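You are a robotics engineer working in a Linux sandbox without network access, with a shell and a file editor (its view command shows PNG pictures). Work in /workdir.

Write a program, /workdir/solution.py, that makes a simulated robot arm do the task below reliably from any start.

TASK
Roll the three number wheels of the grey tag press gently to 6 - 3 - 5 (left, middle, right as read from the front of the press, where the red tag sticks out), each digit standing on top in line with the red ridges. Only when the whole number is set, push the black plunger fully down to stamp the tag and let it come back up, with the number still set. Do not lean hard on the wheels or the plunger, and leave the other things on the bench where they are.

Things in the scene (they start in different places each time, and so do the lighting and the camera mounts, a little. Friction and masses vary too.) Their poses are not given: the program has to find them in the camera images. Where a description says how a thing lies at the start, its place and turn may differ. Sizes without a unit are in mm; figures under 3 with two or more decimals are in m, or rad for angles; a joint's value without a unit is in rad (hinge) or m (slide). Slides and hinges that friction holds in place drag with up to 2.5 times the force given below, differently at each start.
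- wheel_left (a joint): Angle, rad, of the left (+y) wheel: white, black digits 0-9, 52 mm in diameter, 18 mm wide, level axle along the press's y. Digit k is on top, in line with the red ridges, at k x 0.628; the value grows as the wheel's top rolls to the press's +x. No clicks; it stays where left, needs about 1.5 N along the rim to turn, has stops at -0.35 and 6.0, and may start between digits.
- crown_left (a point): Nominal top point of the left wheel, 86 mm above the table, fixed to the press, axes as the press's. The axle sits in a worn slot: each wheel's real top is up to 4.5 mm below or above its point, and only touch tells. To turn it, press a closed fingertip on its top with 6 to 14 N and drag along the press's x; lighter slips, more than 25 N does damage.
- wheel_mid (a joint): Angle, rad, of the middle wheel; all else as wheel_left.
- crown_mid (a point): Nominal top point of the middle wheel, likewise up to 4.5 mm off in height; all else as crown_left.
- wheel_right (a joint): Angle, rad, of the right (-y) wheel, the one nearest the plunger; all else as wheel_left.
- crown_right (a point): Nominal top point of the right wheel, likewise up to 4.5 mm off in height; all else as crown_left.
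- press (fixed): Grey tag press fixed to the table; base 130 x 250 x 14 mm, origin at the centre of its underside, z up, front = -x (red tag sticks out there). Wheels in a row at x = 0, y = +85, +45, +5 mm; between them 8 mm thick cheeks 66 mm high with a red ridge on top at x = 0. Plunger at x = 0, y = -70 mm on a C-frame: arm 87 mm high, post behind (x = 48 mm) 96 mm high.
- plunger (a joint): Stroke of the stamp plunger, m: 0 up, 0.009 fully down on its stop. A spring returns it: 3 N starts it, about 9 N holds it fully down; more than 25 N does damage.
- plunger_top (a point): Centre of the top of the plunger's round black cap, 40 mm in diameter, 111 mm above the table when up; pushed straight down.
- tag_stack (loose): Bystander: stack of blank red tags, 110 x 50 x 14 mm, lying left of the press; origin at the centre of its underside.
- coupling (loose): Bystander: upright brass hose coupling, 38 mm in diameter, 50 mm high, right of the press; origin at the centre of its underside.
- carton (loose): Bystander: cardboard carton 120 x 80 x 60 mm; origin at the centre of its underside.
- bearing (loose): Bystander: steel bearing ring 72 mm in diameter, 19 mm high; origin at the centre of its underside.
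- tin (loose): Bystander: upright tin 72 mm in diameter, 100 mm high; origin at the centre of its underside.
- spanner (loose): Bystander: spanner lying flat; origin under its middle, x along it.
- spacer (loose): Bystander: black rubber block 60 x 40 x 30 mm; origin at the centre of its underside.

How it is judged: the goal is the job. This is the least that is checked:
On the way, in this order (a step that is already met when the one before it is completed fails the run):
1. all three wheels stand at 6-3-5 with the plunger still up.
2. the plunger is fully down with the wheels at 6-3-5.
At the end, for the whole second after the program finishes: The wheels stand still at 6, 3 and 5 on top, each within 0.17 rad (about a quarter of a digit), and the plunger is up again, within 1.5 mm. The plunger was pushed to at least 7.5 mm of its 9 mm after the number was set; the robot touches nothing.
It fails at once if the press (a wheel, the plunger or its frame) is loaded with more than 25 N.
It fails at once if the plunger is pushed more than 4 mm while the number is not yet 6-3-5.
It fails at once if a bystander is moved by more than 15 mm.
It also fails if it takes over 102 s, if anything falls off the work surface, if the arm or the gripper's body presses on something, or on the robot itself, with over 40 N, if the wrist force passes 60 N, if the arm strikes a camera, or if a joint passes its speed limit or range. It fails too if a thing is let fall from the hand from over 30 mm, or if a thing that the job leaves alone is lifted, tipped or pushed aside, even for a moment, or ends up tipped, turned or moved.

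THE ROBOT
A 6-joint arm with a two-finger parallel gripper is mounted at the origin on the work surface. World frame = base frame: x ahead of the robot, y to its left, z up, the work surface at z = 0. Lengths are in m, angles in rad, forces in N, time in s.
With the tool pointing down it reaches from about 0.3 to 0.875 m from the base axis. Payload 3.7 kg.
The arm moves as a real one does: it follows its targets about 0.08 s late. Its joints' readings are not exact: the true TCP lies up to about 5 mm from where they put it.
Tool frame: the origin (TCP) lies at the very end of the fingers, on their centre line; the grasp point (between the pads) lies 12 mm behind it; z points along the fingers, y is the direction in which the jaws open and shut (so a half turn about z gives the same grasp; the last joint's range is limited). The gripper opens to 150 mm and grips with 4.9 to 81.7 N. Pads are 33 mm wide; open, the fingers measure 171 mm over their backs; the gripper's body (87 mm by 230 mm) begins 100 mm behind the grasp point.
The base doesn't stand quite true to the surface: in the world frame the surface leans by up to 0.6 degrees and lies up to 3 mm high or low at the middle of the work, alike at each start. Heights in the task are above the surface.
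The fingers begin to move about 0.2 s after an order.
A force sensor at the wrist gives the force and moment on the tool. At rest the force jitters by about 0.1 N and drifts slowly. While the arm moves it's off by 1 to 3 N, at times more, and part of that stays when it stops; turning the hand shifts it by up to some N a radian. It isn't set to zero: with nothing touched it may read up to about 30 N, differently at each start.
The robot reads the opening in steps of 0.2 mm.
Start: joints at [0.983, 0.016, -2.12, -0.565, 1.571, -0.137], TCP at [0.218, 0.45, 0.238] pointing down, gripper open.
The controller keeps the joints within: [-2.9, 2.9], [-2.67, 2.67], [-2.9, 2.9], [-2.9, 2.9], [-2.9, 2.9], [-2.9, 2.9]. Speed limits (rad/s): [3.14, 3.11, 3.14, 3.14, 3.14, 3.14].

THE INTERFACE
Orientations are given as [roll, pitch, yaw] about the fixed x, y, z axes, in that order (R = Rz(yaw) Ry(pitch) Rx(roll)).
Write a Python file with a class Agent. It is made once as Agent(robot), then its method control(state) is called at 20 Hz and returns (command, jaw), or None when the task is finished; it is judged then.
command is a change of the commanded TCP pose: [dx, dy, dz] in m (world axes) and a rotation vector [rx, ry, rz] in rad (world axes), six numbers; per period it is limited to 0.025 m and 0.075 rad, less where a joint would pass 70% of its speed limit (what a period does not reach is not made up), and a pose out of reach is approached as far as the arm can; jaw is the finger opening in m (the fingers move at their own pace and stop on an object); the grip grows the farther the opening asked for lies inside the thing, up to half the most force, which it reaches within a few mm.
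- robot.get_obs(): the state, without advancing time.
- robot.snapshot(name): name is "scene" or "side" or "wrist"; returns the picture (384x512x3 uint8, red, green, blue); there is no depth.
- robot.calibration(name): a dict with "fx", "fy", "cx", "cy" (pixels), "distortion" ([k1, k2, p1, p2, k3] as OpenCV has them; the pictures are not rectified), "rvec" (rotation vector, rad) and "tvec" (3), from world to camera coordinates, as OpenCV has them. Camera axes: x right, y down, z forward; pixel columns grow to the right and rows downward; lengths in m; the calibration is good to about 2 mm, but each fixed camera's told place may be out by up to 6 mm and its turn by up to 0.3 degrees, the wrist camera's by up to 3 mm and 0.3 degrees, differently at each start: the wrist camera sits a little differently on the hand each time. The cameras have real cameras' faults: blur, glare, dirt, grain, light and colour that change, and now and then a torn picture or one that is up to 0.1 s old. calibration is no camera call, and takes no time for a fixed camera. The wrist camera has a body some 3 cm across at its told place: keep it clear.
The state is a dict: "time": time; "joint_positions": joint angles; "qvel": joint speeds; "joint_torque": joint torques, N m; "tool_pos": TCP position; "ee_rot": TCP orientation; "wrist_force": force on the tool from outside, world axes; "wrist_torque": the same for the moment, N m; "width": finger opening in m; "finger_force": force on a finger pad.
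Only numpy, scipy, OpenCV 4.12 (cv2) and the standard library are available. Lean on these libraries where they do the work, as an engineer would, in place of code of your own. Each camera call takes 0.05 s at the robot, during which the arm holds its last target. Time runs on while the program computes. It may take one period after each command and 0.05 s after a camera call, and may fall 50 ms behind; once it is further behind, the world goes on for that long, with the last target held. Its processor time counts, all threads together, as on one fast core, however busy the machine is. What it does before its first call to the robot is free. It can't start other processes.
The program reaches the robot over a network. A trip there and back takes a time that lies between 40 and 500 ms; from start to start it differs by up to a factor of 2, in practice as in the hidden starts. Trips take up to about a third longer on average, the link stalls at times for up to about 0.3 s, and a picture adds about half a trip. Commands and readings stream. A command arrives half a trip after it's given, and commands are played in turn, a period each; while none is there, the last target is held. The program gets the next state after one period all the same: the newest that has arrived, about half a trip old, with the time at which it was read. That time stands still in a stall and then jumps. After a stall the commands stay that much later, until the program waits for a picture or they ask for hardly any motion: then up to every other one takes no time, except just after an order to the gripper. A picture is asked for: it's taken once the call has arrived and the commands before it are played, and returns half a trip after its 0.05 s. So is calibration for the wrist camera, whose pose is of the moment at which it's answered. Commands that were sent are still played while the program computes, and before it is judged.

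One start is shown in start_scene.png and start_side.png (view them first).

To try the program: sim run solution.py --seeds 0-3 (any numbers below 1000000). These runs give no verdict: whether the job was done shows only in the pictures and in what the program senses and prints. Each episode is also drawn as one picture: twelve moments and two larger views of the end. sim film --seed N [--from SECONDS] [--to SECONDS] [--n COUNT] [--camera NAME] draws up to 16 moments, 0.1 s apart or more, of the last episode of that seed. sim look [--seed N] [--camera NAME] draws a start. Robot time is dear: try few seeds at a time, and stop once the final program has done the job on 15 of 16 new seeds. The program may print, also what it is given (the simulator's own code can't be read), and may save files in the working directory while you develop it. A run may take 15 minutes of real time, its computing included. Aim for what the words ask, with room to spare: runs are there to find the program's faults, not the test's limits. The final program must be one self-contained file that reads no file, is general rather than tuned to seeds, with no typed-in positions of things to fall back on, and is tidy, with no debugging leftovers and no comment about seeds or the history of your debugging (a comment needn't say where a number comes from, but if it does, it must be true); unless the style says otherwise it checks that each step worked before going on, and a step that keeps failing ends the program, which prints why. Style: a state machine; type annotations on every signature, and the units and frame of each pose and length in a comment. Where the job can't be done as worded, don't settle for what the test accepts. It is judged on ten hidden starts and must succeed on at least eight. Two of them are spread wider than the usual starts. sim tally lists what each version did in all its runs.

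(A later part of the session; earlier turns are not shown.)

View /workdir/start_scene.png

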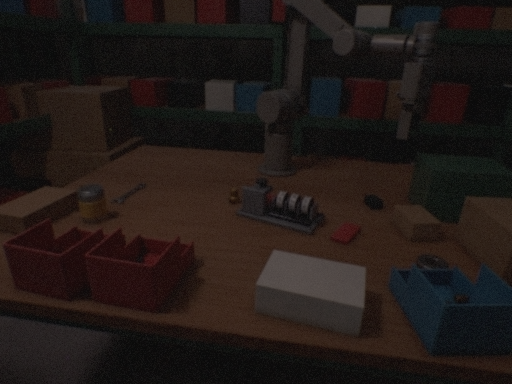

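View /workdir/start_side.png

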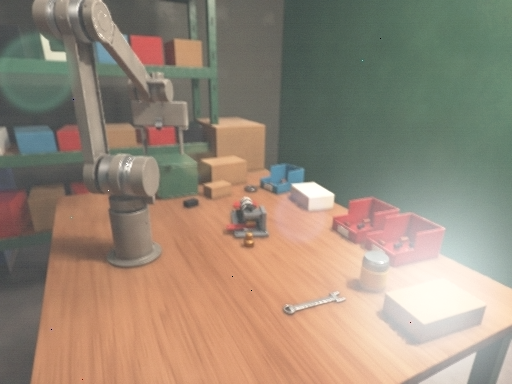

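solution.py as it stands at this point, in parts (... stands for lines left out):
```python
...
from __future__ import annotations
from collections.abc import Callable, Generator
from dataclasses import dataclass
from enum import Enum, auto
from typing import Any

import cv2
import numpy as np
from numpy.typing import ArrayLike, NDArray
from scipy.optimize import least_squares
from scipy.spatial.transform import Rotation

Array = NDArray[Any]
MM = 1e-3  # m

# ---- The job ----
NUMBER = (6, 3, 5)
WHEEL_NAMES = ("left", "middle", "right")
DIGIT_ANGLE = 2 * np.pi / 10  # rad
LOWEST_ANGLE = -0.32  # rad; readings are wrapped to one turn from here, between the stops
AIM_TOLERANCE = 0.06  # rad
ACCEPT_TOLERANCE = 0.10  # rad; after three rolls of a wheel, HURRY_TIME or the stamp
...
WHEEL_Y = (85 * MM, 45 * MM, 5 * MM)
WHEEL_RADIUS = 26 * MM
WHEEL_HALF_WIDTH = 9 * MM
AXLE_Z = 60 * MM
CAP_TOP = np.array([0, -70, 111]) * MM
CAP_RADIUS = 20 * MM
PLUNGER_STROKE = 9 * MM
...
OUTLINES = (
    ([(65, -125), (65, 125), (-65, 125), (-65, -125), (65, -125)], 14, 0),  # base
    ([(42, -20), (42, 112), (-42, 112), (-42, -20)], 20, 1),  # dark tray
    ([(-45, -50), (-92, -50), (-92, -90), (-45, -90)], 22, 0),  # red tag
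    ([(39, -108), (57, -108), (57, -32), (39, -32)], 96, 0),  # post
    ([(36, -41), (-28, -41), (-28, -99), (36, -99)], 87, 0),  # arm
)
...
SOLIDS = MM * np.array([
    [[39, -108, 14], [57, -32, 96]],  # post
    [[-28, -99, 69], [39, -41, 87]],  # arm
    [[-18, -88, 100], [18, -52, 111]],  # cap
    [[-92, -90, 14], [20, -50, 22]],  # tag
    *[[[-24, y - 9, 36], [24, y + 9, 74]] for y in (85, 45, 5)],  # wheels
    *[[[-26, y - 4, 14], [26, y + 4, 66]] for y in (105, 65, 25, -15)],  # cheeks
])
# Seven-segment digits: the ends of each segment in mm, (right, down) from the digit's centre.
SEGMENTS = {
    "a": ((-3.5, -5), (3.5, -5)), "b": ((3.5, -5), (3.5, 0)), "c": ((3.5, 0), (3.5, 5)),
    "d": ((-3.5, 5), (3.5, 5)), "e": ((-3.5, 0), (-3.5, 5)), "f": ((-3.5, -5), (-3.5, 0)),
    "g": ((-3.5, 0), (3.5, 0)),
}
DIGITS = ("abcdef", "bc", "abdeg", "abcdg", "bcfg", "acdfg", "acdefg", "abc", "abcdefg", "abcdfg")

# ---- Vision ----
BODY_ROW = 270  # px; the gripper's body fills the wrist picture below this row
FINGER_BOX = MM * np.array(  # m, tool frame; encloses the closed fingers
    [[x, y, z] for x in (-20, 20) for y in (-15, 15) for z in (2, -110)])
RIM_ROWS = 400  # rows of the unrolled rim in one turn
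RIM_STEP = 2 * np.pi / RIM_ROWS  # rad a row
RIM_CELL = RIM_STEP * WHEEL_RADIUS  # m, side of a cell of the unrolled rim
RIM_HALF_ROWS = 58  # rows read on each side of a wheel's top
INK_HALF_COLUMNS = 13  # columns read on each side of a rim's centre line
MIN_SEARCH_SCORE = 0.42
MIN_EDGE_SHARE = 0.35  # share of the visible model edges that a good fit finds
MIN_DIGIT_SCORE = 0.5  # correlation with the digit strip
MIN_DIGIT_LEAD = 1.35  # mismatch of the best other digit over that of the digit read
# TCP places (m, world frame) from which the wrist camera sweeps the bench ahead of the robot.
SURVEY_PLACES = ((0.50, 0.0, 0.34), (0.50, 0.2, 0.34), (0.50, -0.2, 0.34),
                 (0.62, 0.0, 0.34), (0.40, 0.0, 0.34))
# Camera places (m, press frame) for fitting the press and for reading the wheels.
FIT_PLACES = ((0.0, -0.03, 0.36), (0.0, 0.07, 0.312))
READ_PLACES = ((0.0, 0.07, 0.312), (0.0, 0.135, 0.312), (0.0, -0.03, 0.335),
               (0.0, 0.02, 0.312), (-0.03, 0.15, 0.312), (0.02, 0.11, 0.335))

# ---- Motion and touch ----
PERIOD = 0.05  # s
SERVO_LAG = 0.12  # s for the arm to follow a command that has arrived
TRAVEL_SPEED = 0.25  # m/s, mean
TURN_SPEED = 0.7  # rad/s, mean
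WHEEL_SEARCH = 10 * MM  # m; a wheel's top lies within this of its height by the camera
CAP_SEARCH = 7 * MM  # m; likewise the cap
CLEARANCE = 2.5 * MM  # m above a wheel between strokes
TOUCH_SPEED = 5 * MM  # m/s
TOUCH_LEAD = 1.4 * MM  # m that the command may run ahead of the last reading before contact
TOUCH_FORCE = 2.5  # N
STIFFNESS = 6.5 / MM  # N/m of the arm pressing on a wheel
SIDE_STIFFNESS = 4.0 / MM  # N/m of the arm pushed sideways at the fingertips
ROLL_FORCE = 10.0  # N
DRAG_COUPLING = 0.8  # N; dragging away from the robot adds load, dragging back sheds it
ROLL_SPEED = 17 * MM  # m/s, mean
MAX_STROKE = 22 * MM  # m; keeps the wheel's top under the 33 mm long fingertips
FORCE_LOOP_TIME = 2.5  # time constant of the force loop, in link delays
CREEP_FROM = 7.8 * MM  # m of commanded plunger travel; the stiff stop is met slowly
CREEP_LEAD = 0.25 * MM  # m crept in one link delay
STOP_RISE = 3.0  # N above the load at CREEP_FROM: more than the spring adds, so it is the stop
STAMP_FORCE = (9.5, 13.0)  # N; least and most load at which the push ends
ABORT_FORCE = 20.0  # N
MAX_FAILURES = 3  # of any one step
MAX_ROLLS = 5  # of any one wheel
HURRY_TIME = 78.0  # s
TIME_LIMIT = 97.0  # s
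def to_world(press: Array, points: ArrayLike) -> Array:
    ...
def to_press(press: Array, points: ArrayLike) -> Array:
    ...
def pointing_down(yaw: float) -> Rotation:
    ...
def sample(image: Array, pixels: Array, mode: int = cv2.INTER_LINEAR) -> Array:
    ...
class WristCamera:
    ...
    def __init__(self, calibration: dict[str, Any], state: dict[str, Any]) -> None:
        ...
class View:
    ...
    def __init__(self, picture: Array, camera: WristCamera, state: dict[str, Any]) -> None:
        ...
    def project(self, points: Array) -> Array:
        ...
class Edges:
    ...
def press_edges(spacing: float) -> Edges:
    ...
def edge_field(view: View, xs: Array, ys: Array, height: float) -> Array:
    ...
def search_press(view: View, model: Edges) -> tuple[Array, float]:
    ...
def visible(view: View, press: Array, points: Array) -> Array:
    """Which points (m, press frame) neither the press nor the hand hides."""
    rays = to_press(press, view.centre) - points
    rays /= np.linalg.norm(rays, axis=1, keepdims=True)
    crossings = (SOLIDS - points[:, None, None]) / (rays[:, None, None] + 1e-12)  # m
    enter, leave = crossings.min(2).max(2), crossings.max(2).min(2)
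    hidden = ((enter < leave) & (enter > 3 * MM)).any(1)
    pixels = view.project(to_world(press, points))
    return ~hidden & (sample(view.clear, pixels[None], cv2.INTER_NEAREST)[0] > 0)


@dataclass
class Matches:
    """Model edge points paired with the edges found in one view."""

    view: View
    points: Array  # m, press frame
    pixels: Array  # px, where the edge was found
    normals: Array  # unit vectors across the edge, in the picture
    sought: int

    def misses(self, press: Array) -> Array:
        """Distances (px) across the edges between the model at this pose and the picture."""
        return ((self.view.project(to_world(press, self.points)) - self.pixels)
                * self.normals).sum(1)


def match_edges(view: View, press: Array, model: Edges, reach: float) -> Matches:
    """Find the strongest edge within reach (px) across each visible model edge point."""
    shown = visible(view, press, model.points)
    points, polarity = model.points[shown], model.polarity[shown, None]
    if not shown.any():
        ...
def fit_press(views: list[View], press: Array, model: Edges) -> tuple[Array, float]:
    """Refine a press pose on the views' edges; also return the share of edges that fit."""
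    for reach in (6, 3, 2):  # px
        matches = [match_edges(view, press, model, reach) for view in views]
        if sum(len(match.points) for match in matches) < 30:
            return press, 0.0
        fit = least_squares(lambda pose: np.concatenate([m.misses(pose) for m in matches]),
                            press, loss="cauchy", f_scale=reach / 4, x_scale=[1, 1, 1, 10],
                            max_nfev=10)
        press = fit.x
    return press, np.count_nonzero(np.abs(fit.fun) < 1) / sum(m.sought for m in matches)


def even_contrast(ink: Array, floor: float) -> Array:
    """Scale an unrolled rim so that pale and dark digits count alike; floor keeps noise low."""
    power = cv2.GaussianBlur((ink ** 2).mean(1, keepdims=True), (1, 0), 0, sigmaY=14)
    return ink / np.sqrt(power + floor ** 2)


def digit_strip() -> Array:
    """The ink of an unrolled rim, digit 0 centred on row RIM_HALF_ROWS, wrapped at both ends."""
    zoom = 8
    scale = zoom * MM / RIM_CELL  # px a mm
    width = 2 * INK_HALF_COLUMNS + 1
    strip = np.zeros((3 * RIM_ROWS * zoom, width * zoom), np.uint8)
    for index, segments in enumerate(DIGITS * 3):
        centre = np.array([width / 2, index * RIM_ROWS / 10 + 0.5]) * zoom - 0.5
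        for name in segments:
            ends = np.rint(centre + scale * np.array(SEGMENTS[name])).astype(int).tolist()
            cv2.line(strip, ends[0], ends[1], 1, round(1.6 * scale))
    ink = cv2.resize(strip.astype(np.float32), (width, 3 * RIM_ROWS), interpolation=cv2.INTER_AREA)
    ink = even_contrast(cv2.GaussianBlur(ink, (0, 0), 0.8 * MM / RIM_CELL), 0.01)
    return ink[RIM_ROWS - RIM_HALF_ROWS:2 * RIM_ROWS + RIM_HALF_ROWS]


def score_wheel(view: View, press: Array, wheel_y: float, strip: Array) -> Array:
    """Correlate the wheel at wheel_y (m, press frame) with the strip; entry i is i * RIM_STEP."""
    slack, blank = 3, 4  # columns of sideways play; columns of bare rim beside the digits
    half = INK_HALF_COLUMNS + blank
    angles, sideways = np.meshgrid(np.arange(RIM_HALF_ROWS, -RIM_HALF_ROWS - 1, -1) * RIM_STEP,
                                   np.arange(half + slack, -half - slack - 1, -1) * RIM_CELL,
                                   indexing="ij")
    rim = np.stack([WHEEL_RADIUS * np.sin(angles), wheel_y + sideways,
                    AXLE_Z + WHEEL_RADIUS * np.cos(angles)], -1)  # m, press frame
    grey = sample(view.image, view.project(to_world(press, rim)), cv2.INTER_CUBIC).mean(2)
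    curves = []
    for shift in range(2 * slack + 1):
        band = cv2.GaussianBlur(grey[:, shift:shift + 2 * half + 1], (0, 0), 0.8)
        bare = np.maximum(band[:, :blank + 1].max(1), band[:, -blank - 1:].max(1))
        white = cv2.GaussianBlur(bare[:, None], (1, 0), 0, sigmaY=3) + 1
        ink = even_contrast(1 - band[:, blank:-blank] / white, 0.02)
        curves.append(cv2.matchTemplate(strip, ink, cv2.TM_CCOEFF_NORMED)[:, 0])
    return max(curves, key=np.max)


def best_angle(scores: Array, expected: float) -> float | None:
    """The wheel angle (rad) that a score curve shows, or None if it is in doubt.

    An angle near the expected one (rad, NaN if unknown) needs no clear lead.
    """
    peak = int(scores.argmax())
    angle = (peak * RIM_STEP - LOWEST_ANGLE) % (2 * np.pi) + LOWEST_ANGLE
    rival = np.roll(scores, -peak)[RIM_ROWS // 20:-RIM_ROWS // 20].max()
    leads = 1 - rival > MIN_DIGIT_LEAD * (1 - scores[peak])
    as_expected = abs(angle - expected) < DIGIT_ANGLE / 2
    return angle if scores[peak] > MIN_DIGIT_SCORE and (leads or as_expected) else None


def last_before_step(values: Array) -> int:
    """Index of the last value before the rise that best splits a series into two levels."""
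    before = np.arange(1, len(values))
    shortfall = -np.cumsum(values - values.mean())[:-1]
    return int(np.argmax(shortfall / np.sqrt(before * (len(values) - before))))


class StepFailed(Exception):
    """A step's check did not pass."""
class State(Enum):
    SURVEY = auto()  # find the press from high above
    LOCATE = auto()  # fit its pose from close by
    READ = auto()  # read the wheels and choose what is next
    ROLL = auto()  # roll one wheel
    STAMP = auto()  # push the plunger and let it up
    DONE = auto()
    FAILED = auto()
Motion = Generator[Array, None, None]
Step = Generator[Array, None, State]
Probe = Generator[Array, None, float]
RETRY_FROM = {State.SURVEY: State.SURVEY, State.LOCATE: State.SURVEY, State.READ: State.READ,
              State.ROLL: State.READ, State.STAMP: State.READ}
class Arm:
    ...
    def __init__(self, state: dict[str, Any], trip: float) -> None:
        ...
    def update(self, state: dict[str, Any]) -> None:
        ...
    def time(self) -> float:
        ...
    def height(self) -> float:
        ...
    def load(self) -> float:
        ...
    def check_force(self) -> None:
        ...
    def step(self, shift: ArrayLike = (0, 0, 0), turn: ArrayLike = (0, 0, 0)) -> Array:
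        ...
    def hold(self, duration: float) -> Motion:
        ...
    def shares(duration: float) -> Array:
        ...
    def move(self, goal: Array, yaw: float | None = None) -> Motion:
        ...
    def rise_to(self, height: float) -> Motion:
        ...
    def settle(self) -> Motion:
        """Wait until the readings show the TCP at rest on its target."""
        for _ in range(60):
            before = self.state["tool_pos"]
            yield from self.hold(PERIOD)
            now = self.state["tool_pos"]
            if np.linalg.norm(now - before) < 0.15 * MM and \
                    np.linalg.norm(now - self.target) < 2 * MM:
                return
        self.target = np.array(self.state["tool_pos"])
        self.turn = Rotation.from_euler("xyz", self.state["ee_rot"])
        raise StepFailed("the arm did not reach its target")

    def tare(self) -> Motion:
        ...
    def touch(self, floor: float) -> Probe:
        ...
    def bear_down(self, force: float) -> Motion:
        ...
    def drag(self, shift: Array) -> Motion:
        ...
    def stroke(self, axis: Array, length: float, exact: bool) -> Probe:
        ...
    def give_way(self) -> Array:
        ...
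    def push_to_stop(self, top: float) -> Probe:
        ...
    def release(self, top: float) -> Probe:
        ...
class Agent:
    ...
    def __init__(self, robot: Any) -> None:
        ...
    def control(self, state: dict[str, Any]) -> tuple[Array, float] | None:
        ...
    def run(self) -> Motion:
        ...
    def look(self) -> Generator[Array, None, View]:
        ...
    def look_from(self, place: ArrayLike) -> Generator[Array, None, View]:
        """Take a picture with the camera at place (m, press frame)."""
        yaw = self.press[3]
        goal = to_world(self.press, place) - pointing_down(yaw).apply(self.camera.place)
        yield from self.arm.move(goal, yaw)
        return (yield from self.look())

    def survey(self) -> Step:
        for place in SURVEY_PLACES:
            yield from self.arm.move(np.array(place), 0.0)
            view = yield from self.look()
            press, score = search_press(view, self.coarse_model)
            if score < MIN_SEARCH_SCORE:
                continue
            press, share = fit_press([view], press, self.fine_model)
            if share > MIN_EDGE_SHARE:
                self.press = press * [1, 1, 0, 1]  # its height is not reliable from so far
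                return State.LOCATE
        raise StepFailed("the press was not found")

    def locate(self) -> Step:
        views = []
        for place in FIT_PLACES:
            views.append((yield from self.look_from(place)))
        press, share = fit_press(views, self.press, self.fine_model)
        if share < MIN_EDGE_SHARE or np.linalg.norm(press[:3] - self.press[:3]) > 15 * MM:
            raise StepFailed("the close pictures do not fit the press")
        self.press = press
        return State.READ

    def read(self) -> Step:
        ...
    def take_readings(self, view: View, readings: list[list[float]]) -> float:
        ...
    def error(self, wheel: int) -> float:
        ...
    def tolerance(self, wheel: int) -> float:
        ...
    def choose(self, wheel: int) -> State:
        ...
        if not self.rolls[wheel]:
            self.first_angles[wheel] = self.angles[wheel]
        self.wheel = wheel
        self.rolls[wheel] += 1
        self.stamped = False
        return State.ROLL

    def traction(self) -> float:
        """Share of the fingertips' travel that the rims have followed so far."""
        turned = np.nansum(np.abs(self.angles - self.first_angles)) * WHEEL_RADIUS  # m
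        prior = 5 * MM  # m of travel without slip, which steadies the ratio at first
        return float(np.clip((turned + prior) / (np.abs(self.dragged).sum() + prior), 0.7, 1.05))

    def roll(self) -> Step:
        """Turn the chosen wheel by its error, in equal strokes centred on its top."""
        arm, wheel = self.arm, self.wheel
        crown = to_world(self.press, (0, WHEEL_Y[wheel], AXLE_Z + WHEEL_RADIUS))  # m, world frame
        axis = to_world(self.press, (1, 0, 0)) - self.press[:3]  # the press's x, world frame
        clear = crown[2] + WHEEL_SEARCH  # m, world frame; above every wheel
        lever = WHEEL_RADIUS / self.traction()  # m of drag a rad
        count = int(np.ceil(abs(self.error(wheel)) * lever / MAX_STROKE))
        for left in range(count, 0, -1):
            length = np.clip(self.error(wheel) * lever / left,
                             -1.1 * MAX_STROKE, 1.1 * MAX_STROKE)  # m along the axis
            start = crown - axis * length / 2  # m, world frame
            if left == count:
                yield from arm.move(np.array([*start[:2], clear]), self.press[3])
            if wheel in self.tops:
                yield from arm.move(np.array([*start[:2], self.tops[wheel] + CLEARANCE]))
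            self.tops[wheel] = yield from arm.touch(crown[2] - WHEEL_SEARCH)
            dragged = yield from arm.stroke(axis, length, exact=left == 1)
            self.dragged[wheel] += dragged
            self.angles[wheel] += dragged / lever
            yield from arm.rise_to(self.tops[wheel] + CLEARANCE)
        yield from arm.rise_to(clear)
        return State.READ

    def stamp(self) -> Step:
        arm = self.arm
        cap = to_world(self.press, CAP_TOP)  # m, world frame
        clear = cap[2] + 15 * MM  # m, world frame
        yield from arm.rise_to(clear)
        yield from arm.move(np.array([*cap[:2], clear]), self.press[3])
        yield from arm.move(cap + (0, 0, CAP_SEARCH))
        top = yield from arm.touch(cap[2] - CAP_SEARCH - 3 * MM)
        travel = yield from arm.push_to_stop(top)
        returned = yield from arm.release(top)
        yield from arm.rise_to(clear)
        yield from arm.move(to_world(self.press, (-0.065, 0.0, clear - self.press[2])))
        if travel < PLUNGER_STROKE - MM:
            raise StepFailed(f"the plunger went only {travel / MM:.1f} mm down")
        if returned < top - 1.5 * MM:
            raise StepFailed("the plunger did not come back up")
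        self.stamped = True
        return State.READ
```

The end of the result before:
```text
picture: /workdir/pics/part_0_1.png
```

```bash
cd /workdir; python3 - <<'E'
s=open('solution.py').read()
def rep(a,b):
    global s
    assert s.count(a)==1,a
    s=s.replace(a,b)
a=s.index("    def traction("); b=s.index("    def roll(")
s=s[:a]+'''    def traction(self, direction: float) -> float:
        """Share of the fingertips' travel that the rims have followed in this direction."""
        alike = self.dragged * direction > 0
        turned = np.abs(self.angles - self.first_angles)[alike].sum() * WHEEL_RADIUS  # m
        dragged = np.abs(self.dragged[alike]).sum()  # m
        prior = 5 * MM  # m of travel without slip, which steadies the ratio at first
        return float(np.clip((turned + prior) / (dragged + prior), 0.7, 1.05))

'''+s[b:]
rep("self.traction()","self.traction(self.error(wheel))")
rep("        yield from arm.move(to_world(self.press, (-0.065, 0.0, clear - self.press[2])))\n","")
open('solution.py','w').write(s)
E
rm d/r*.pkl; cat solution.py wrap.py > dev.py; sim run dev.py --seeds 10-15
```

```text
seed 10: ran (57.29 s, 0.59 s of it while the program computed)
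  peaks (forces smoothed over 0.04 s; joint_speed as a share of its limit): {'wrist_N': 11.14, 'joint_speed': 0.27}
  printed:
    delay 0.27
       search [ 0.583 -0.068  0.    -0.157] 0.74
       read 4.80 (0.77 1.96) 4.28 (0.73 1.95) 3.40 (0.83 2.51)
       touch t=8.9 dt=2.3 load -0.7..2.8 end 2.8 87.12 
       stroke t=11.2 dt=2.4 load 5.0..10.7 end 10.3 19.94 19.6
       read 6.03 (0.80 1.20) 4.28 (0.74 1.97) 3.40 (0.83 2.60)
       touch t=16.9 dt=3.6 load -0.5..3.8 end 3.8 83.22 
       stroke t=20.5 dt=3.2 load 4.4..10.5 end 8.8 -20.86 -20.8
       read 6.03 (0.80 1.16) 2.98 (0.77 1.85) 3.40 (0.83 2.52)
       touch t=26.9 dt=3.0 load -0.6..3.2 end 3.2 83.83 
       stroke t=29.9 dt=2.1 load 4.2..10.5 end 9.7 13.25 13.0
       touch t=33.0 dt=1.5 load -0.3..2.6 end 2.6 83.87 
       stroke t=34.5 dt=2.0 load 4.0..10.4 end 10.0 13.07 12.8
       read 6.03 (0.80 1.18) 2.98 (0.77 1.83) 4.92 (0.84 2.70)
       read 6.05 (0.70 1.18) 2.98 (0.83 2.60) 4.90 (0.85 2.50)
       touch t=42.5 dt=2.1 load -0.4..2.6 end 2.6 111.09 
       push_to_stop t=44.6 dt=4.5 load 2.5..10.5 end 10.1 9.3 
       release t=49.1 dt=1.9 load -0.2..10.4 end 0.0 110.56 
       read 6.03 (0.80 1.15) 2.98 (0.77 1.82) 4.92 (0.85 2.76)
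       read 0.05?(0.79 1.08) 3.00 (0.77 1.98) 4.92 (0.75 1.88)
       read 6.03 (0.77 1.02) 2.98 (0.77 2.04) 4.92 (0.78 1.90)
    Done: the number is set and the tag is stamped.
    d/r52410.pkl [ 0.5835 -0.0686 -0.003  -0.1801] [1, 1, 1] [-0.016, 0.016, 0.047]
seed 11: ran (66.41 s, 0.62 s of it while the program computed)
  peaks (forces smoothed over 0.04 s; joint_speed as a share of its limit): {'wrist_N': 12.26, 'joint_speed': 0.27}
  printed:
    delay 0.27
       search [ 0.607  0.04   0.    -0.314] 0.71
       read 3.12 (0.83 2.64) 4.58 (0.84 2.62) 5.72 (0.83 1.68)
       touch t=9.0 dt=2.1 load -0.4..3.4 end 3.4 90.45 
       stroke t=11.0 dt=1.7 load 4.4..10.1 end 9.5 15.72 15.7
       touch t=13.8 dt=1.5 load -0.4..2.7 end 2.7 90.36 
       stroke t=15.3 dt=2.2 load 4.6..10.7 end 10.3 15.6 15.6
       touch t=18.5 dt=1.5 load -0.4..3.6 end 3.6 90.31 
       stroke t=20.0 dt=2.1 load 4.6..10.8 end 10.5 15.58 15.6
       read 5.97 (0.85 1.83) 4.60 (0.83 2.52) 5.75 (0.83 1.79)
       touch t=25.4 dt=3.6 load -0.6..2.6 end 2.6 83.7 
       stroke t=29.0 dt=2.5 load 4.3..12.0 end 10.6 -11.79 -13.1
       touch t=32.5 dt=1.4 load -1.0..3.9 end 3.9 83.77 
       stroke t=33.9 dt=2.9 load 5.3..11.7 end 7.5 -14.28 -14.3
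       read 5.95 (0.84 1.69) 2.95 (0.85 3.08) 5.72 (0.84 1.71)
       touch t=40.0 dt=3.4 load -1.0..3.0 end 3.0 84.11 
       stroke t=43.4 dt=2.7 load 5.4..11.1 end 9.2 -11.47 -11.5
       read 5.95 (0.84 1.68) 2.95 (0.86 3.08) 5.03 (0.82 2.29)
       read 6.00 (0.82 1.48) 2.95 (0.80 2.13) 5.00 (0.79 2.09)
       touch t=52.3 dt=2.8 load -0.4..2.6 end 2.6 111.22 
       push_to_stop t=55.1 dt=4.3 load 2.7..11.2 end 11.1 9.18 
       release t=59.4 dt=1.9 load -0.2..11.1 end 0.7 110.9 
       read 5.97 (0.85 1.83) 2.95 (0.85 3.10) 5.03 (0.83 2.29)
       read 5.97 (0.83 1.48) 2.92 (0.79 2.04) 5.00 (0.80 2.14)
    Done: the number is set and the tag is stamped.
    d/r44545.pkl [ 0.606   0.0424 -0.0019 -0.3477] [1, 1, 1] [0.016, 0.039, -0.008]
seed 12: ran (60.07 s, 0.51 s of it while the program computed)
  peaks (forces smoothed over 0.04 s; joint_speed as a share of its limit): {'wrist_N': 12.12, 'joint_speed': 0.27}
  printed:
    delay 0.27
       search [0.571 0.046 0.    0.052] 0.79
       read 4.67 (0.87 3.42) 4.10 (0.84 2.68) 2.92 (0.88 3.67)
       touch t=8.9 dt=4.4 load -1.0..3.2 end 3.2 83.52 
       stroke t=13.3 dt=2.5 load 4.3..10.8 end 10.4 21.97 21.6
       read 5.97 (0.86 2.05) 4.10 (0.83 2.64) 2.92 (0.88 3.33)
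       touch t=19.2 dt=3.1 load -0.4..4.0 end 4.0 88.42 
       stroke t=22.3 dt=3.1 load 5.6..10.6 end 8.4 -17.93 -18.0
       read 5.97 (0.85 1.89) 2.98 (0.85 2.86) 2.92 (0.88 3.31)
       touch t=28.6 dt=2.7 load -0.7..4.0 end 4.0 89.95 
       stroke t=31.2 dt=2.3 load 5.0..11.5 end 10.6 17.68 17.4
       touch t=34.6 dt=1.6 load -0.4..4.7 end 4.7 89.91 
       stroke t=36.2 dt=1.8 load 5.6..10.9 end 10.1 17.36 17.2
       read 5.97 (0.88 2.02) 3.00 (0.87 3.33) 5.08 (0.87 2.98)
       read 5.90 (0.88 2.07) 2.92 (0.82 2.35) 5.03 (0.85 2.70)
       touch t=45.0 dt=3.3 load -0.3..2.7 end 2.7 111.16 
       push_to_stop t=48.4 dt=4.5 load 2.8..11.2 end 11.0 9.22 
       release t=52.9 dt=1.9 load -0.6..11.2 end -0.5 110.96 
       read 5.95 (0.85 1.91) 2.98 (0.86 3.08) 5.05 (0.88 3.16)
       read 5.90 (0.88 2.06) 2.92 (0.85 2.68) 5.03 (0.86 2.89)
    Done: the number is set and the tag is stamped.
    d/r52990.pkl [5.701e-01 4.580e-02 1.000e-04 6.480e-02] [1, 1, 1] [0.047, 0.031, -0.024]
seed 13: ran (61.78 s, 0.54 s of it while the program computed)
  peaks (forces smoothed over 0.04 s; joint_speed as a share of its limit): {'wrist_N': 12.22, 'joint_speed': 0.28}
  printed:
    delay 0.27
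       search [0.505 0.085 0.    0.157] 0.7
       read 4.42 (0.79 2.08) 4.78 (0.83 2.67) 6.03 (0.87 1.98)
       touch t=8.4 dt=2.8 load -0.4..3.7 end 3.7 85.96 
       stroke t=11.2 dt=1.6 load 6.5..10.6 end 9.8 12.98 12.9
       touch t=13.8 dt=1.4 load -0.4..4.8 end 4.8 85.94 
       stroke t=15.2 dt=1.6 load 7.1..11.4 end 10.3 12.64 12.8
       read 6.00 (0.85 1.67) 4.78 (0.85 2.90) 6.00 (0.85 1.68)
       touch t=20.0 dt=4.9 load -0.3..3.8 end 3.8 81.65 
       stroke t=24.9 dt=2.2 load 5.3..10.2 end 9.4 -13.4 -14.5
       touch t=28.2 dt=1.3 load -0.3..4.3 end 4.3 81.7 
       stroke t=29.5 dt=2.9 load 5.6..10.3 end 9.4 -15.56 -15.6
       read 6.00 (0.85 1.66) 2.95 (0.85 3.11) 6.03 (0.85 1.68)
       touch t=35.6 dt=3.2 load -0.6..3.3 end 3.3 83.99 
       stroke t=38.9 dt=3.0 load 5.7..9.9 end 9.0 -16.28 -16.3
       read 6.00 (0.85 1.67) 2.95 (0.85 3.05) 5.00 (0.86 2.71)
       read 6.00 (0.84 1.58) 2.92 (0.85 2.89) 4.97 (0.85 2.61)
       touch t=47.8 dt=2.8 load -0.4..2.6 end 2.6 110.74 
       push_to_stop t=50.6 dt=4.5 load 2.4..10.9 end 10.7 9.38 
       release t=55.1 dt=1.9 load -0.7..10.7 end 0.2 110.45 
       read 6.00 (0.85 1.69) 2.95 (0.85 3.07) 5.00 (0.86 2.75)
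       read 6.00 (0.84 1.53) 2.92 (0.85 2.93) 4.97 (0.85 2.56)
    Done: the number is set and the tag is stamped.
    d/r48421.pkl [ 0.5049  0.0876 -0.0007  0.1222] [1, 1, 1] [-0.0, 0.039, 0.008]
seed 14: ran (62.42 s, 0.38 s of it while the program computed)
  peaks (forces smoothed over 0.04 s; joint_speed as a share of its limit): {'wrist_N': 12.67, 'joint_speed': 0.27}
  printed:
    delay 0.27
       search [ 0.466 -0.092  0.    -0.262] 0.59
       read 4.95 (0.82 2.30) 5.47 (0.79 1.69) 6.08 (0.79 1.58)
       touch t=8.5 dt=2.3 load -0.8..4.2 end 4.2 87.27 
       stroke t=10.8 dt=1.8 load 6.2..11.3 end 10.2 17.21 17.2
       read 6.03 (0.80 1.58) 5.47 (0.79 1.66) 6.08 (0.79 1.59)
       touch t=15.9 dt=3.1 load -0.5..3.5 end 3.5 83.64 
       stroke t=19.0 dt=2.5 load 4.8..11.1 end 9.6 -19.47 -20.2
       touch t=22.6 dt=1.3 load -0.5..3.0 end 3.0 83.64 
       stroke t=23.9 dt=3.3 load 5.4..11.3 end 8.6 -20.86 -21.0
       read 6.03 (0.79 1.54) 2.90 (0.82 2.54) 6.08 (0.79 1.56)
       touch t=30.8 dt=1.6 load -0.6..4.7 end 4.7 83.47 
       stroke t=32.3 dt=0.9 load 5.4..10.4 end 10.1 1.37 1.6
       read 6.05 (0.79 1.54) 3.00 (0.82 2.67) 6.08 (0.79 1.59)
       touch t=36.6 dt=3.4 load -1.1..5.0 end 5.0 81.8 
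       stroke t=40.0 dt=2.6 load 5.9..10.1 end 9.4 -16.97 -17.0
       read 6.03 (0.79 1.54) 3.00 (0.81 2.52) 5.00 (0.82 2.37)
       read 6.03 (0.76 1.45) 2.98 (0.84 2.84) 4.97 (0.86 2.63)
       touch t=48.6 dt=2.7 load -0.5..2.6 end 2.6 109.64 
       push_to_stop t=51.3 dt=4.3 load 2.2..12.3 end 12.2 9.25 
       release t=55.6 dt=1.9 load -0.7..12.1 end 0.1 108.97 
       read 6.03 (0.80 1.58) 2.98 (0.80 2.47) 5.00 (0.82 2.35)
       read 6.03 (0.76 1.43) 2.98 (0.83 2.72) 4.97 (0.85 2.61)
    Done: the number is set and the tag is stamped.
    d/r54617.pkl [ 0.4636 -0.0932 -0.0022 -0.274 ] [1, 2, 1] [-0.016, 0.016, 0.008]
seed 15: ran (72.79 s, 0.48 s of it while the program computed)
  peaks (forces smoothed over 0.04 s; joint_speed as a share of its limit): {'wrist_N': 13.9, 'joint_speed': 0.27}
  printed:
    delay 0.27
       search [ 0.469  0.085  0.    -0.314] 0.53
       read 3.12 (0.79 2.40) 4.45 (0.72 1.53) 3.92 (0.77 1.68)
       touch t=9.9 dt=4.6 load -0.6..3.9 end 3.9 83.28 
       stroke t=14.5 dt=1.7 load 6.4..11.1 end 10.3 15.78 15.7
       touch t=17.3 dt=1.8 load -0.6..3.6 end 3.6 83.31 
       stroke t=19.1 dt=2.2 load 5.5..10.9 end 9.7 15.03 15.6
       touch t=22.2 dt=1.8 load -0.7..3.8 end 3.8 83.41 
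       stroke t=24.1 dt=1.8 load 7.7..11.8 end 10.2 15.7 16.2
       read 5.97 (0.80 1.50) 4.45 (0.72 1.61) 3.92 (0.76 1.78)
       touch t=29.4 dt=4.7 load -0.9..2.6 end 2.6 82.61 
       stroke t=34.0 dt=2.1 load 5.3..10.5 end 9.9 -10.54 -11.8
       touch t=37.1 dt=1.7 load -0.8..3.1 end 3.1 82.48 
       stroke t=38.7 dt=2.3 load 5.6..10.6 end 9.5 -13.1 -13.1
       read 5.97 (0.81 1.63) 2.92 (0.80 2.37) 3.92 (0.77 1.74)
       touch t=44.4 dt=4.7 load -0.7..4.0 end 4.0 82.59 
       stroke t=49.1 dt=1.8 load 6.7..12.2 end 10.8 17.2 17.5
       read 5.97 (0.81 1.59) 2.92 (0.80 2.27) 4.97 (0.77 1.96)
       read 6.00 (0.80 1.63) 2.98 (0.79 2.12) 5.03 (0.79 2.10)
       touch t=57.5 dt=3.6 load -0.6..2.5 end 2.5 109.92 
       push_to_stop t=61.1 dt=4.3 load 2.4..13.7 end 13.2 9.27 
       release t=65.4 dt=1.9 load -0.5..13.5 end -0.5 109.68 
       read 6.00 (0.80 1.61) 2.98 (0.78 2.03) 5.00 (0.80 2.12)
       read 5.97 (0.81 1.53) 2.92 (0.79 2.19) 4.97 (0.77 1.96)
    Done: the number is set and the tag is stamped.
    d/r48422.pkl [ 0.4709  0.0861 -0.0014 -0.3151] [1, 1, 1] [0.008, 0.031, 0.008]
seed 10 drawn, picture: /workdir/pics/film_21_10.png
seed 11 drawn, picture: /workdir/pics/film_21_11.png
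seed 12 drawn, picture: /workdir/pics/film_21_12.png
seed 13 drawn, picture: /workdir/pics/film_21_13.png
seed 14 drawn, picture: /workdir/pics/film_21_14.png
seed 15 drawn, picture: /workdir/pics/film_21_15.png
6 run
```

```bash
cd /workdir; cat > ds.py <<'E'
import pickle,glob,cv2,numpy as np
from solution import *
M=press_edges(.004); strip=digit_strip(); D=[]
for f in sorted(glob.glob('d/r*.pkl')):
    log,pics,q,cal,st0=pickle.load(open(f,'rb')); cam=WristCamera(cal,st0); sh=[];wr=[]
    for im,st in pics[1:]:
        v=View(im,cam,st); qq,s=fit_press([v],q,M); sh.append(s); D.append((f,v,qq))
        q2=q.copy(); q2[:3]=to_world(q,(0,.04,0)); wr.append(fit_press([v],q2,M)[1])
    print(f,np.round(sh,2),np.round(max(wr),2))
pickle.dump(D,open('d/ds.pk','wb'))
rows=[]
for f in sorted(glob.glob('d/r*.pkl')):
    L=[d for d in D if d[0]==f]; row=[]
    for _,v,q in (L[2],L[-2],L[-1]):
        X,Y=np.meshgrid(np.arange(32,-32,-.25),np.arange(112,-22,-.25),indexing='ij')
        r=np.clip(sample(v.image,v.project(to_world(q,np.stack([X,Y,0*X+76],-1)*MM)),cv2.INTER_CUBIC),0,255)[:,:,::-1].astype('u1'); r[128,::6]=(0,255,0); row.append(r)
    rows.append(np.hstack(row))
cv2.imwrite('v.png',np.vstack(rows))
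E
python3 ds.py
```

View /workdir/v.png

```text
d/r44545.pkl [0.65 0.58 0.57 0.58 0.56 0.58 0.53 0.57 0.53] 0.44
d/r48421.pkl [0.65 0.56 0.55 0.55 0.54 0.56 0.55 0.55 0.55] 0.39
d/r48422.pkl [0.62 0.55 0.57 0.56 0.57 0.55 0.53 0.49 0.55] 0.39
d/r52410.pkl [0.69 0.57 0.58 0.59 0.6  0.59 0.58 0.59 0.66 0.64] 0.42
d/r52990.pkl [0.7  0.61 0.63 0.62 0.6  0.64 0.68 0.6  0.6  0.63] 0.41
d/r54617.pkl [0.61 0.58 0.56 0.56 0.57 0.59 0.57 0.59 0.58 0.57] 0.41
```

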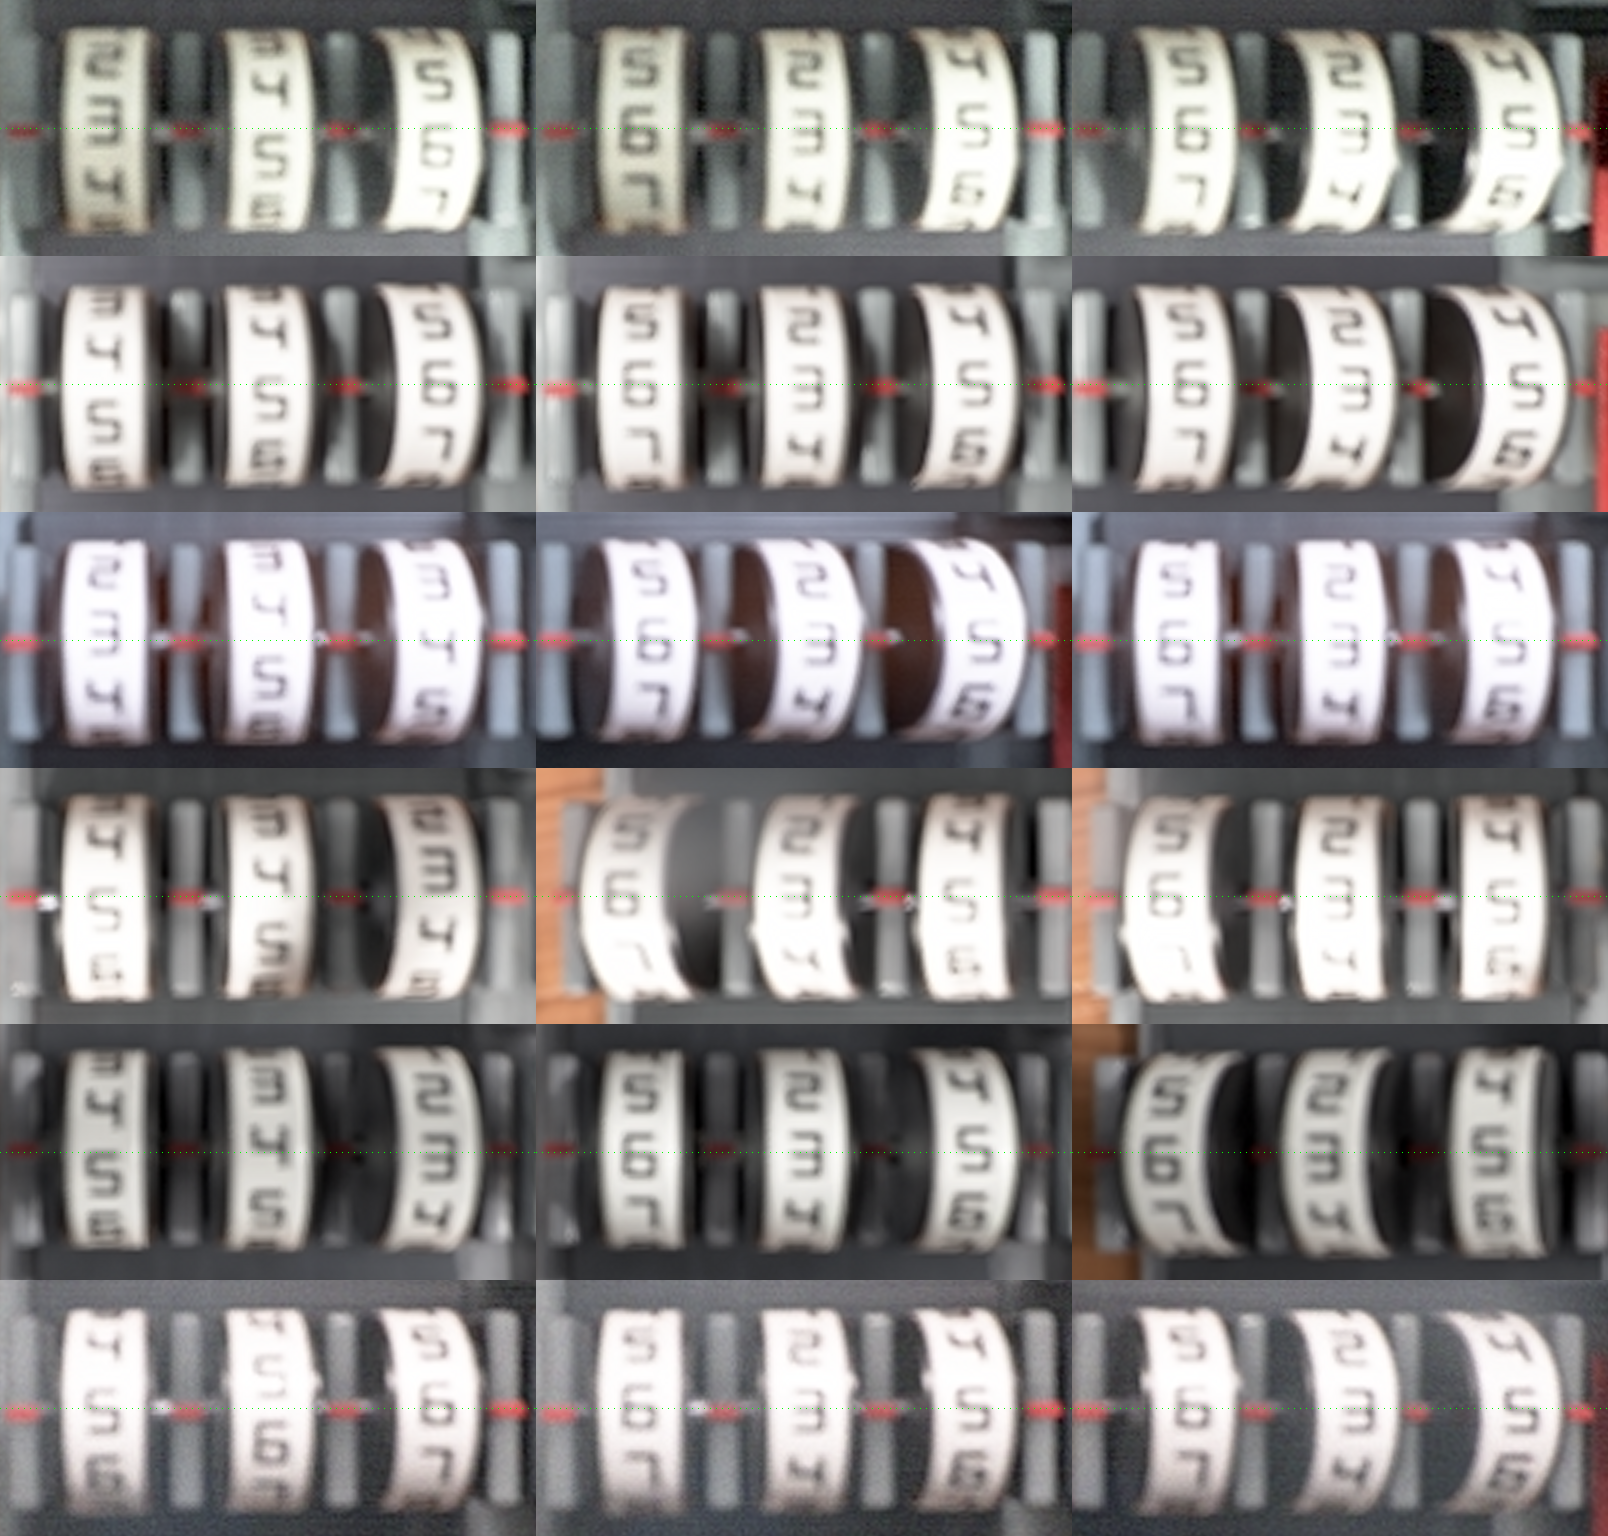

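```bash
cd /workdir; cat > tune.py <<'E'
import pickle,cv2,numpy as np,sys
from solution import *
cv2.setNumThreads(1)
D=pickle.load(open('d/ds.pk','rb')); M=press_edges(.004)
pics=pickle.load(open('d/p2.pkl','rb'))[1]
for n,im,c,st in pics[3:4]:
    v=View(im,WristCamera(c,st),st); D.append(('g',v,fit_press([v],np.array([.529,-.0737,0,-.032]),M)[0]))
strip0=digit_strip(); S=[]
H=70
for f,v,q in D:
    for y in WHEEL_Y:
        p=score_wheel(v,q,y,strip0).argmax()
        if p<10: p+=240
        a,sd=np.meshgrid(np.arange(H,-H-1,-1)*RIM_STEP,np.arange(20,-21,-1)*RIM_CELL,indexing='ij')
        rim=np.stack([WHEEL_RADIUS*np.sin(a),y+sd,AXLE_Z+WHEEL_RADIUS*np.cos(a)],-1)
        S.append((sample(v.image,v.project(to_world(q,rim)),cv2.INTER_CUBIC).mean(2),p))
def ev(P,verbose=False):
    hr=int(P['rows']); zoom=8; sc=zoom*MM/RIM_CELL; w=27
    st=np.zeros((400*zoom,w*zoom),'f4')
    for k,seg in enumerate(DIGITS):
        c=np.array([w/2,k*40+20.5])*zoom-.5
        for n in seg:
            e=np.array(SEGMENTS[n])*[P['w']/3.5,P['h']/5]; hor=n in 'adg'
            half=np.array([P['ext'] ,P['th']/2]) if hor else np.array([P['tv']/2,P['ext']])
            lo=np.rint(c+sc*(e.min(0)-half)).astype(int); hi=np.rint(c+sc*(e.max(0)+half)).astype(int)
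            st[max(lo[1],0):hi[1]+1,max(lo[0],0):hi[0]+1]=1
    ink=np.tile(np.roll(cv2.resize(st,(w,400),interpolation=cv2.INTER_AREA),-20,0),(3,1))
    def ec(i,fl):
        if P['hp']>0: i=i-P['hp']*cv2.GaussianBlur(i,(0,0),P['hs'],sigmaY=P['hsy'])
        return i/np.sqrt(cv2.GaussianBlur((i**2).mean(1,keepdims=True),(1,0),0,sigmaY=P['cs'])+fl**2)
    strip=ec(cv2.GaussianBlur(ink,(0,0),P['bx']*MM/RIM_CELL,sigmaY=P['by']*MM/RIM_CELL),.01)[400-hr:800+hr]
    out=[]
    for g,p in S:
        g=g[H-hr:H+hr+1]; cs=[]
        for s in range(7):
            b=cv2.GaussianBlur(g[:,s:s+35],(0,0),.8); bare=np.maximum(b[:,:5].max(1),b[:,-5:].max(1))
            wh=cv2.GaussianBlur(bare[:,None],(1,0),0,sigmaY=3)+1
            cs.append(cv2.matchTemplate(strip,ec(1-b[:,4:-4]/wh,P['fl']),cv2.TM_CCOEFF_NORMED)[:,0])
        c=np.roll(max(cs,key=np.max),-p); pk=max(c[:6].max(),c[-5:].max()); out.append((pk,(1-c[20:-20].max())/(1-pk),p))
    o=np.array(out); L=np.sort(o[:,1])
    if verbose: print('peak',o[:,0].mean().round(3),np.sort(o[:,0])[:5].round(2),'lead',L[:14].round(2),np.median(L).round(2))
    return np.log(L[:25]).mean()+.2*np.log(L).mean()
P=dict(rows=58,w=3.5,h=5,ext=.6,th=1.6,tv=1.6,hp=0.01,hs=5,hsy=5,cs=14,bx=.8,by=.8,fl=.02)
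step=dict(rows=5,w=.15,h=.15,ext=.3,th=.25,tv=.25,hp=.25,hs=1.5,hsy=1.5,cs=3,bx=.12,by=.12,fl=.006)
best=ev(P,True)
for it in range(5):
    for k in P:
        for d in (1,-1):
            Q=dict(P); Q[k]+=d*step[k]
            if (Q[k]<=0 and k!='ext') or Q['rows']>H or Q['hp']>1.02: continue
            e=ev(Q)
            if e>best+.002: best,P=e,Q; break
    print({k:round(v,3) for k,v in P.items()}); ev(P,True)
E
time python3 tune.py
```

```text
peak 0.805 [0.49 0.61 0.67 0.69 0.71] lead [0.93 1.03 1.15 1.15 1.16 1.17 1.18 1.2  1.42 1.44 1.45 1.46 1.48 1.48] 2.0
{'rows': 53, 'w': 3.35, 'h': 4.85, 'ext': 0.3, 'th': 1.35, 'tv': 1.85, 'hp': 0.01, 'hs': 5, 'hsy': 5, 'cs': 17, 'bx': 0.68, 'by': 0.92, 'fl': 0.02}
peak 0.878 [0.63 0.64 0.73 0.77 0.78] lead [1.09 1.18 1.19 1.5  1.5  1.51 1.53 1.54 1.57 1.76 1.78 1.89 1.91 1.93] 2.69
{'rows': 48, 'w': 3.2, 'h': 4.7, 'ext': 0.0, 'th': 1.35, 'tv': 1.85, 'hp': 0.01, 'hs': 5, 'hsy': 5, 'cs': 14, 'bx': 0.8, 'by': 1.04, 'fl': 0.014}
peak 0.918 [0.67 0.7  0.8  0.81 0.83] lead [1.23 1.23 1.23 1.63 1.66 1.67 1.68 1.69 1.82 1.93 2.1  2.22 2.24 2.3 ] 3.57
{'rows': 48, 'w': 3.2, 'h': 4.55, 'ext': 0.0, 'th': 1.35, 'tv': 1.85, 'hp': 0.01, 'hs': 5, 'hsy': 5, 'cs': 11, 'bx': 0.8, 'by': 1.16, 'fl': 0.014}
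peak 0.919 [0.7  0.71 0.81 0.82 0.84] lead [1.25 1.28 1.33 1.56 1.65 1.8  1.99 2.03 2.06 2.12 2.2  2.32 2.44 2.45] 3.68
{'rows': 48, 'w': 3.2, 'h': 4.55, 'ext': 0.0, 'th': 1.35, 'tv': 1.85, 'hp': 0.01, 'hs': 5, 'hsy': 5, 'cs': 11, 'bx': 0.8, 'by': 1.16, 'fl': 0.014}
peak 0.919 [0.7  0.71 0.81 0.82 0.84] lead [1.25 1.28 1.33 1.56 1.65 1.8  1.99 2.03 2.06 2.12 2.2  2.32 2.44 2.45] 3.68
{'rows': 48, 'w': 3.2, 'h': 4.55, 'ext': 0.0, 'th': 1.35, 'tv': 1.85, 'hp': 0.01, 'hs': 5, 'hsy': 5, 'cs': 11, 'bx': 0.8, 'by': 1.16, 'fl': 0.014}
peak 0.919 [0.7  0.71 0.81 0.82 0.84] lead [1.25 1.28 1.33 1.56 1.65 1.8  1.99 2.03 2.06 2.12 2.2  2.32 2.44 2.45] 3.68

real	1m21.723s
user	1m18.550s
sys	0m3.572s
```

```bash
cd /workdir; python3 - <<'E'
s=open('solution.py').read()
def rep(a,b):
    global s
    assert s.count(a)==1,a
    s=s.replace(a,b)
a=s.index("# Seven-segment digits"); b=s.index("DIGITS = (")
s=s[:a]+'''# Seven-segment digits: opposite corners of each bar in mm, (right, down) from the digit's centre.
SEGMENTS = {
    "a": ((-3.2, -5.3), (3.2, -3.9)), "g": ((-3.2, -0.7), (3.2, 0.7)),
    "d": ((-3.2, 3.9), (3.2, 5.3)), "f": ((-4.1, -4.6), (-2.3, 0)), "b": ((2.3, -4.6), (4.1, 0)),
    "e": ((-4.1, 0), (-2.3, 4.6)), "c": ((2.3, 0), (4.1, 4.6)),
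}
'''+s[b:]
rep('''            ends = np.rint(centre + scale * np.array(SEGMENTS[name])).astype(int).tolist()
            cv2.line(strip, ends[0], ends[1], 1, round(1.6 * scale))
''','''            corners = np.rint(centre + scale * np.array(SEGMENTS[name])).astype(int).tolist()
            cv2.rectangle(strip, corners[0], corners[1], 1, cv2.FILLED)
''')
rep('''    ink = even_contrast(cv2.GaussianBlur(ink, (0, 0), 0.8 * MM / RIM_CELL), 0.01)
    return ink[''','''    ink = cv2.GaussianBlur(ink, (0, 0), 0.8 * MM / RIM_CELL, sigmaY=1.1 * MM / RIM_CELL)
    return even_contrast(ink)[''')
rep('''def even_contrast(ink: Array, floor: float) -> Array:
    """Scale an unrolled rim so that pale and dark digits count alike; floor keeps noise low."""''','''def even_contrast(ink: Array) -> Array:
    """Scale the ink (0 to 1) of an unrolled rim so that pale and dark digits count alike."""''')
rep("sigmaY=14)\n    return ink / np.sqrt(power + floor ** 2)","sigmaY=12)\n    return ink / np.sqrt(power + 0.014 ** 2)")
rep("/ white, 0.02)","/ white)")
rep("RIM_HALF_ROWS = 58","RIM_HALF_ROWS = 50")
rep("MIN_DIGIT_SCORE = 0.5 ","MIN_DIGIT_SCORE = 0.62 ")
rep("MIN_DIGIT_LEAD = 1.35","MIN_DIGIT_LEAD = 1.45")
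a=s.index("def best_angle("); b=s.index("def last_before_step")
s=s[:a]+'''def best_angle(scores: Array, expected: float) -> float | None:
    """The wheel angle (rad) that a score curve shows, or None if it is in doubt.

    Between look-alike digits the expected angle (rad, NaN if unknown) decides.
    """
    angles = (np.arange(RIM_ROWS) * RIM_STEP - LOWEST_ANGLE) % (2 * np.pi) + LOWEST_ANGLE
    peaks = scores == maximum_filter1d(scores, RIM_ROWS // 10, mode="wrap")
    plausible = 1 - scores < MIN_DIGIT_LEAD * (1 - scores.max())
    candidates = np.flatnonzero(peaks & plausible)
    if len(candidates) > 1:
        candidates = candidates[np.abs(angles[candidates] - expected) < DIGIT_ANGLE / 2]
    if len(candidates) != 1 or scores[candidates[0]] < MIN_DIGIT_SCORE:
        return None
    return float(angles[candidates[0]])


'''+s[b:]
rep("from scipy.optimize","from scipy.ndimage import maximum_filter1d\nfrom scipy.optimize")
rep('''        fit = least_squares(lambda pose: np.concatenate([m.misses(pose) for m in matches]),
                            press, loss="cauchy", f_scale=reach / 4, x_scale=[1, 1, 1, 10],
                            max_nfev=10)
''','''        fit = least_squares(edge_misses, press, args=(matches,), loss="cauchy",
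                            f_scale=reach / 4, x_scale=[1, 1, 1, 10], max_nfev=10)
''')
rep('''
    def misses(self, press: Array) -> Array:
        """Distances (px) across the edges between the model at this pose and the picture."""
        return ((self.view.project(to_world(press, self.points)) - self.pixels)
                * self.normals).sum(1)
''','''

def edge_misses(press: Array, matches: list[Matches]) -> Array:
    """Distances (px) across the edges between the model at a press pose and the pictures."""
    return np.concatenate([
        ((m.view.project(to_world(press, m.points)) - m.pixels) * m.normals).sum(1)
        for m in matches])
''')
rep("    sought: int\n","    sought: int  # how many points were looked for\n")
rep('''        press, share = fit_press(views, self.press, self.fine_model)
        if share < MIN_EDGE_SHARE or np.linalg.norm(press[:3] - self.press[:3]) > 15 * MM:
''','''        press, share = fit_press(views, self.press, self.fine_model)
        second_guess, _ = search_press(views[0], self.coarse_model)
        other, other_share = fit_press(views, second_guess, self.fine_model)
        if other_share > share:
            press, share = other, other_share
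        if share < MIN_EDGE_SHARE or abs(press[2]) > 15 * MM:
''')
rep('''    def survey(self) -> Step:
''','''    def survey(self) -> Step:
        """Sweep the bench with the wrist camera until the press is found."""
''')
rep('''    def locate(self) -> Step:
''','''    def locate(self) -> Step:
        """Fit the press on close pictures, cross-checked by a fresh search in the first."""
''')
rep('''    def stamp(self) -> Step:
''','''    def stamp(self) -> Step:
        """Push the plunger onto its stop and follow it back up."""
''')
rep('''        top = yield from arm.touch(cap[2] - CAP_SEARCH - 3 * MM)
        travel = yield from arm.push_to_stop(top)
        returned = yield from arm.release(top)
''','''        top = yield from arm.touch(cap[2] - CAP_SEARCH - 3 * MM)  # m, world frame
        travel = yield from arm.push_to_stop(top)  # m
        returned = yield from arm.release(top)  # m, world frame
''')
rep('''((0.50, 0.0, 0.34), (0.50, 0.2, 0.34), (0.50, -0.2, 0.34),
                 (0.62''','''((0.48, 0.0, 0.34), (0.48, 0.2, 0.34), (0.48, -0.2, 0.34),
                 (0.62''')
rep("(0.40, 0.0, 0.34)","(0.38, 0.0, 0.34)")
rep('''            before = self.state["tool_pos"]
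            yield from self.hold(PERIOD)
            now = self.state["tool_pos"]
            if np.linalg.norm(now - before) < 0.15 * MM and \\
                    np.linalg.norm(now - self.target) < 2 * MM:
''','''            before = self.state["tool_pos"]  # m, world frame
            yield from self.hold(PERIOD)
            now = self.state["tool_pos"]  # m, world frame
            at_rest = np.linalg.norm(now - before) < 0.15 * MM
            if at_rest and np.linalg.norm(now - self.target) < 3 * MM:
''')
open('solution.py','w').write(s)
E
cat > t7.py <<'E'
import pickle,glob,cv2,numpy as np
from solution import *
strip=digit_strip(); M=press_edges(.004); C=press_edges(.01)
D=pickle.load(open('d/ds.pk','rb')); o=[]; junk=[]
for f,v,q in D:
    for y in WHEEL_Y:
        s=score_wheel(v,q,y,strip); p=s.argmax(); o.append((s[p],(1-np.roll(s,-p)[20:-20].max())/(1-s[p]),best_angle(s,np.nan) is None))
    for y in (.065,.025,-.035,.125):
        s=score_wheel(v,q,y,strip); junk.append((s.max(),best_angle(s,np.nan) is not None))
o=np.array(o); print(o[:,0].mean(),np.sort(o[:,0])[:5],np.sort(o[:,1])[:8],o[:,2].sum(),len(o)); print('junk',np.max(junk,0),np.sum(junk,0)[1])
for f in sorted(glob.glob('d/r*.pkl')):
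    log,pics,q,cal,st0=pickle.load(open(f,'rb')); cam=WristCamera(cal,st0)
    vs=[View(im,cam,st) for im,st in pics[1:3]]; g,sc=search_press(vs[0],C); r,sh=fit_press(vs,g,M)
    off=[np.linalg.norm(l[0]['tool_pos']-l[1]) for a,l in zip(log,log[1:]) if l[2]=='touch' and np.all(a[1]==l[1]) and np.linalg.norm(a[0]['tool_pos']-l[0]['tool_pos'])<2e-5 and a[0]['time']<l[0]['time']]
    print(round(sc,2),((r-q)*1e3).round(1),round(sh,2),np.round(np.max(off)*1e3,1))
E
python3 t7.py; awk 'length>100' solution.py
```

```text
0.9206125 [0.7003567  0.81842494 0.83096343 0.83426553 0.83865917] [1.1332542 1.2713914 1.5722487 1.6334939 1.7107674 1.7714096 1.7969072
 1.8097402] 2.0 171
junk [0.5680859 0.       ] 0.0
0.69 [ 0.   0.  -0.   0.7] 0.61 1.8
0.67 [-0.   0.  -0.1  0.6] 0.61 0.8
0.62 [-0.   0.  -0.1  0.1] 0.59 2.0
0.7 [-0.   0.  -0.1  0.5] 0.65 0.7
0.72 [-0.   0.  -0.1 -0.3] 0.56 1.8
0.72 [-0.   0.  -0.1 -0.1] 0.64 0.7
```

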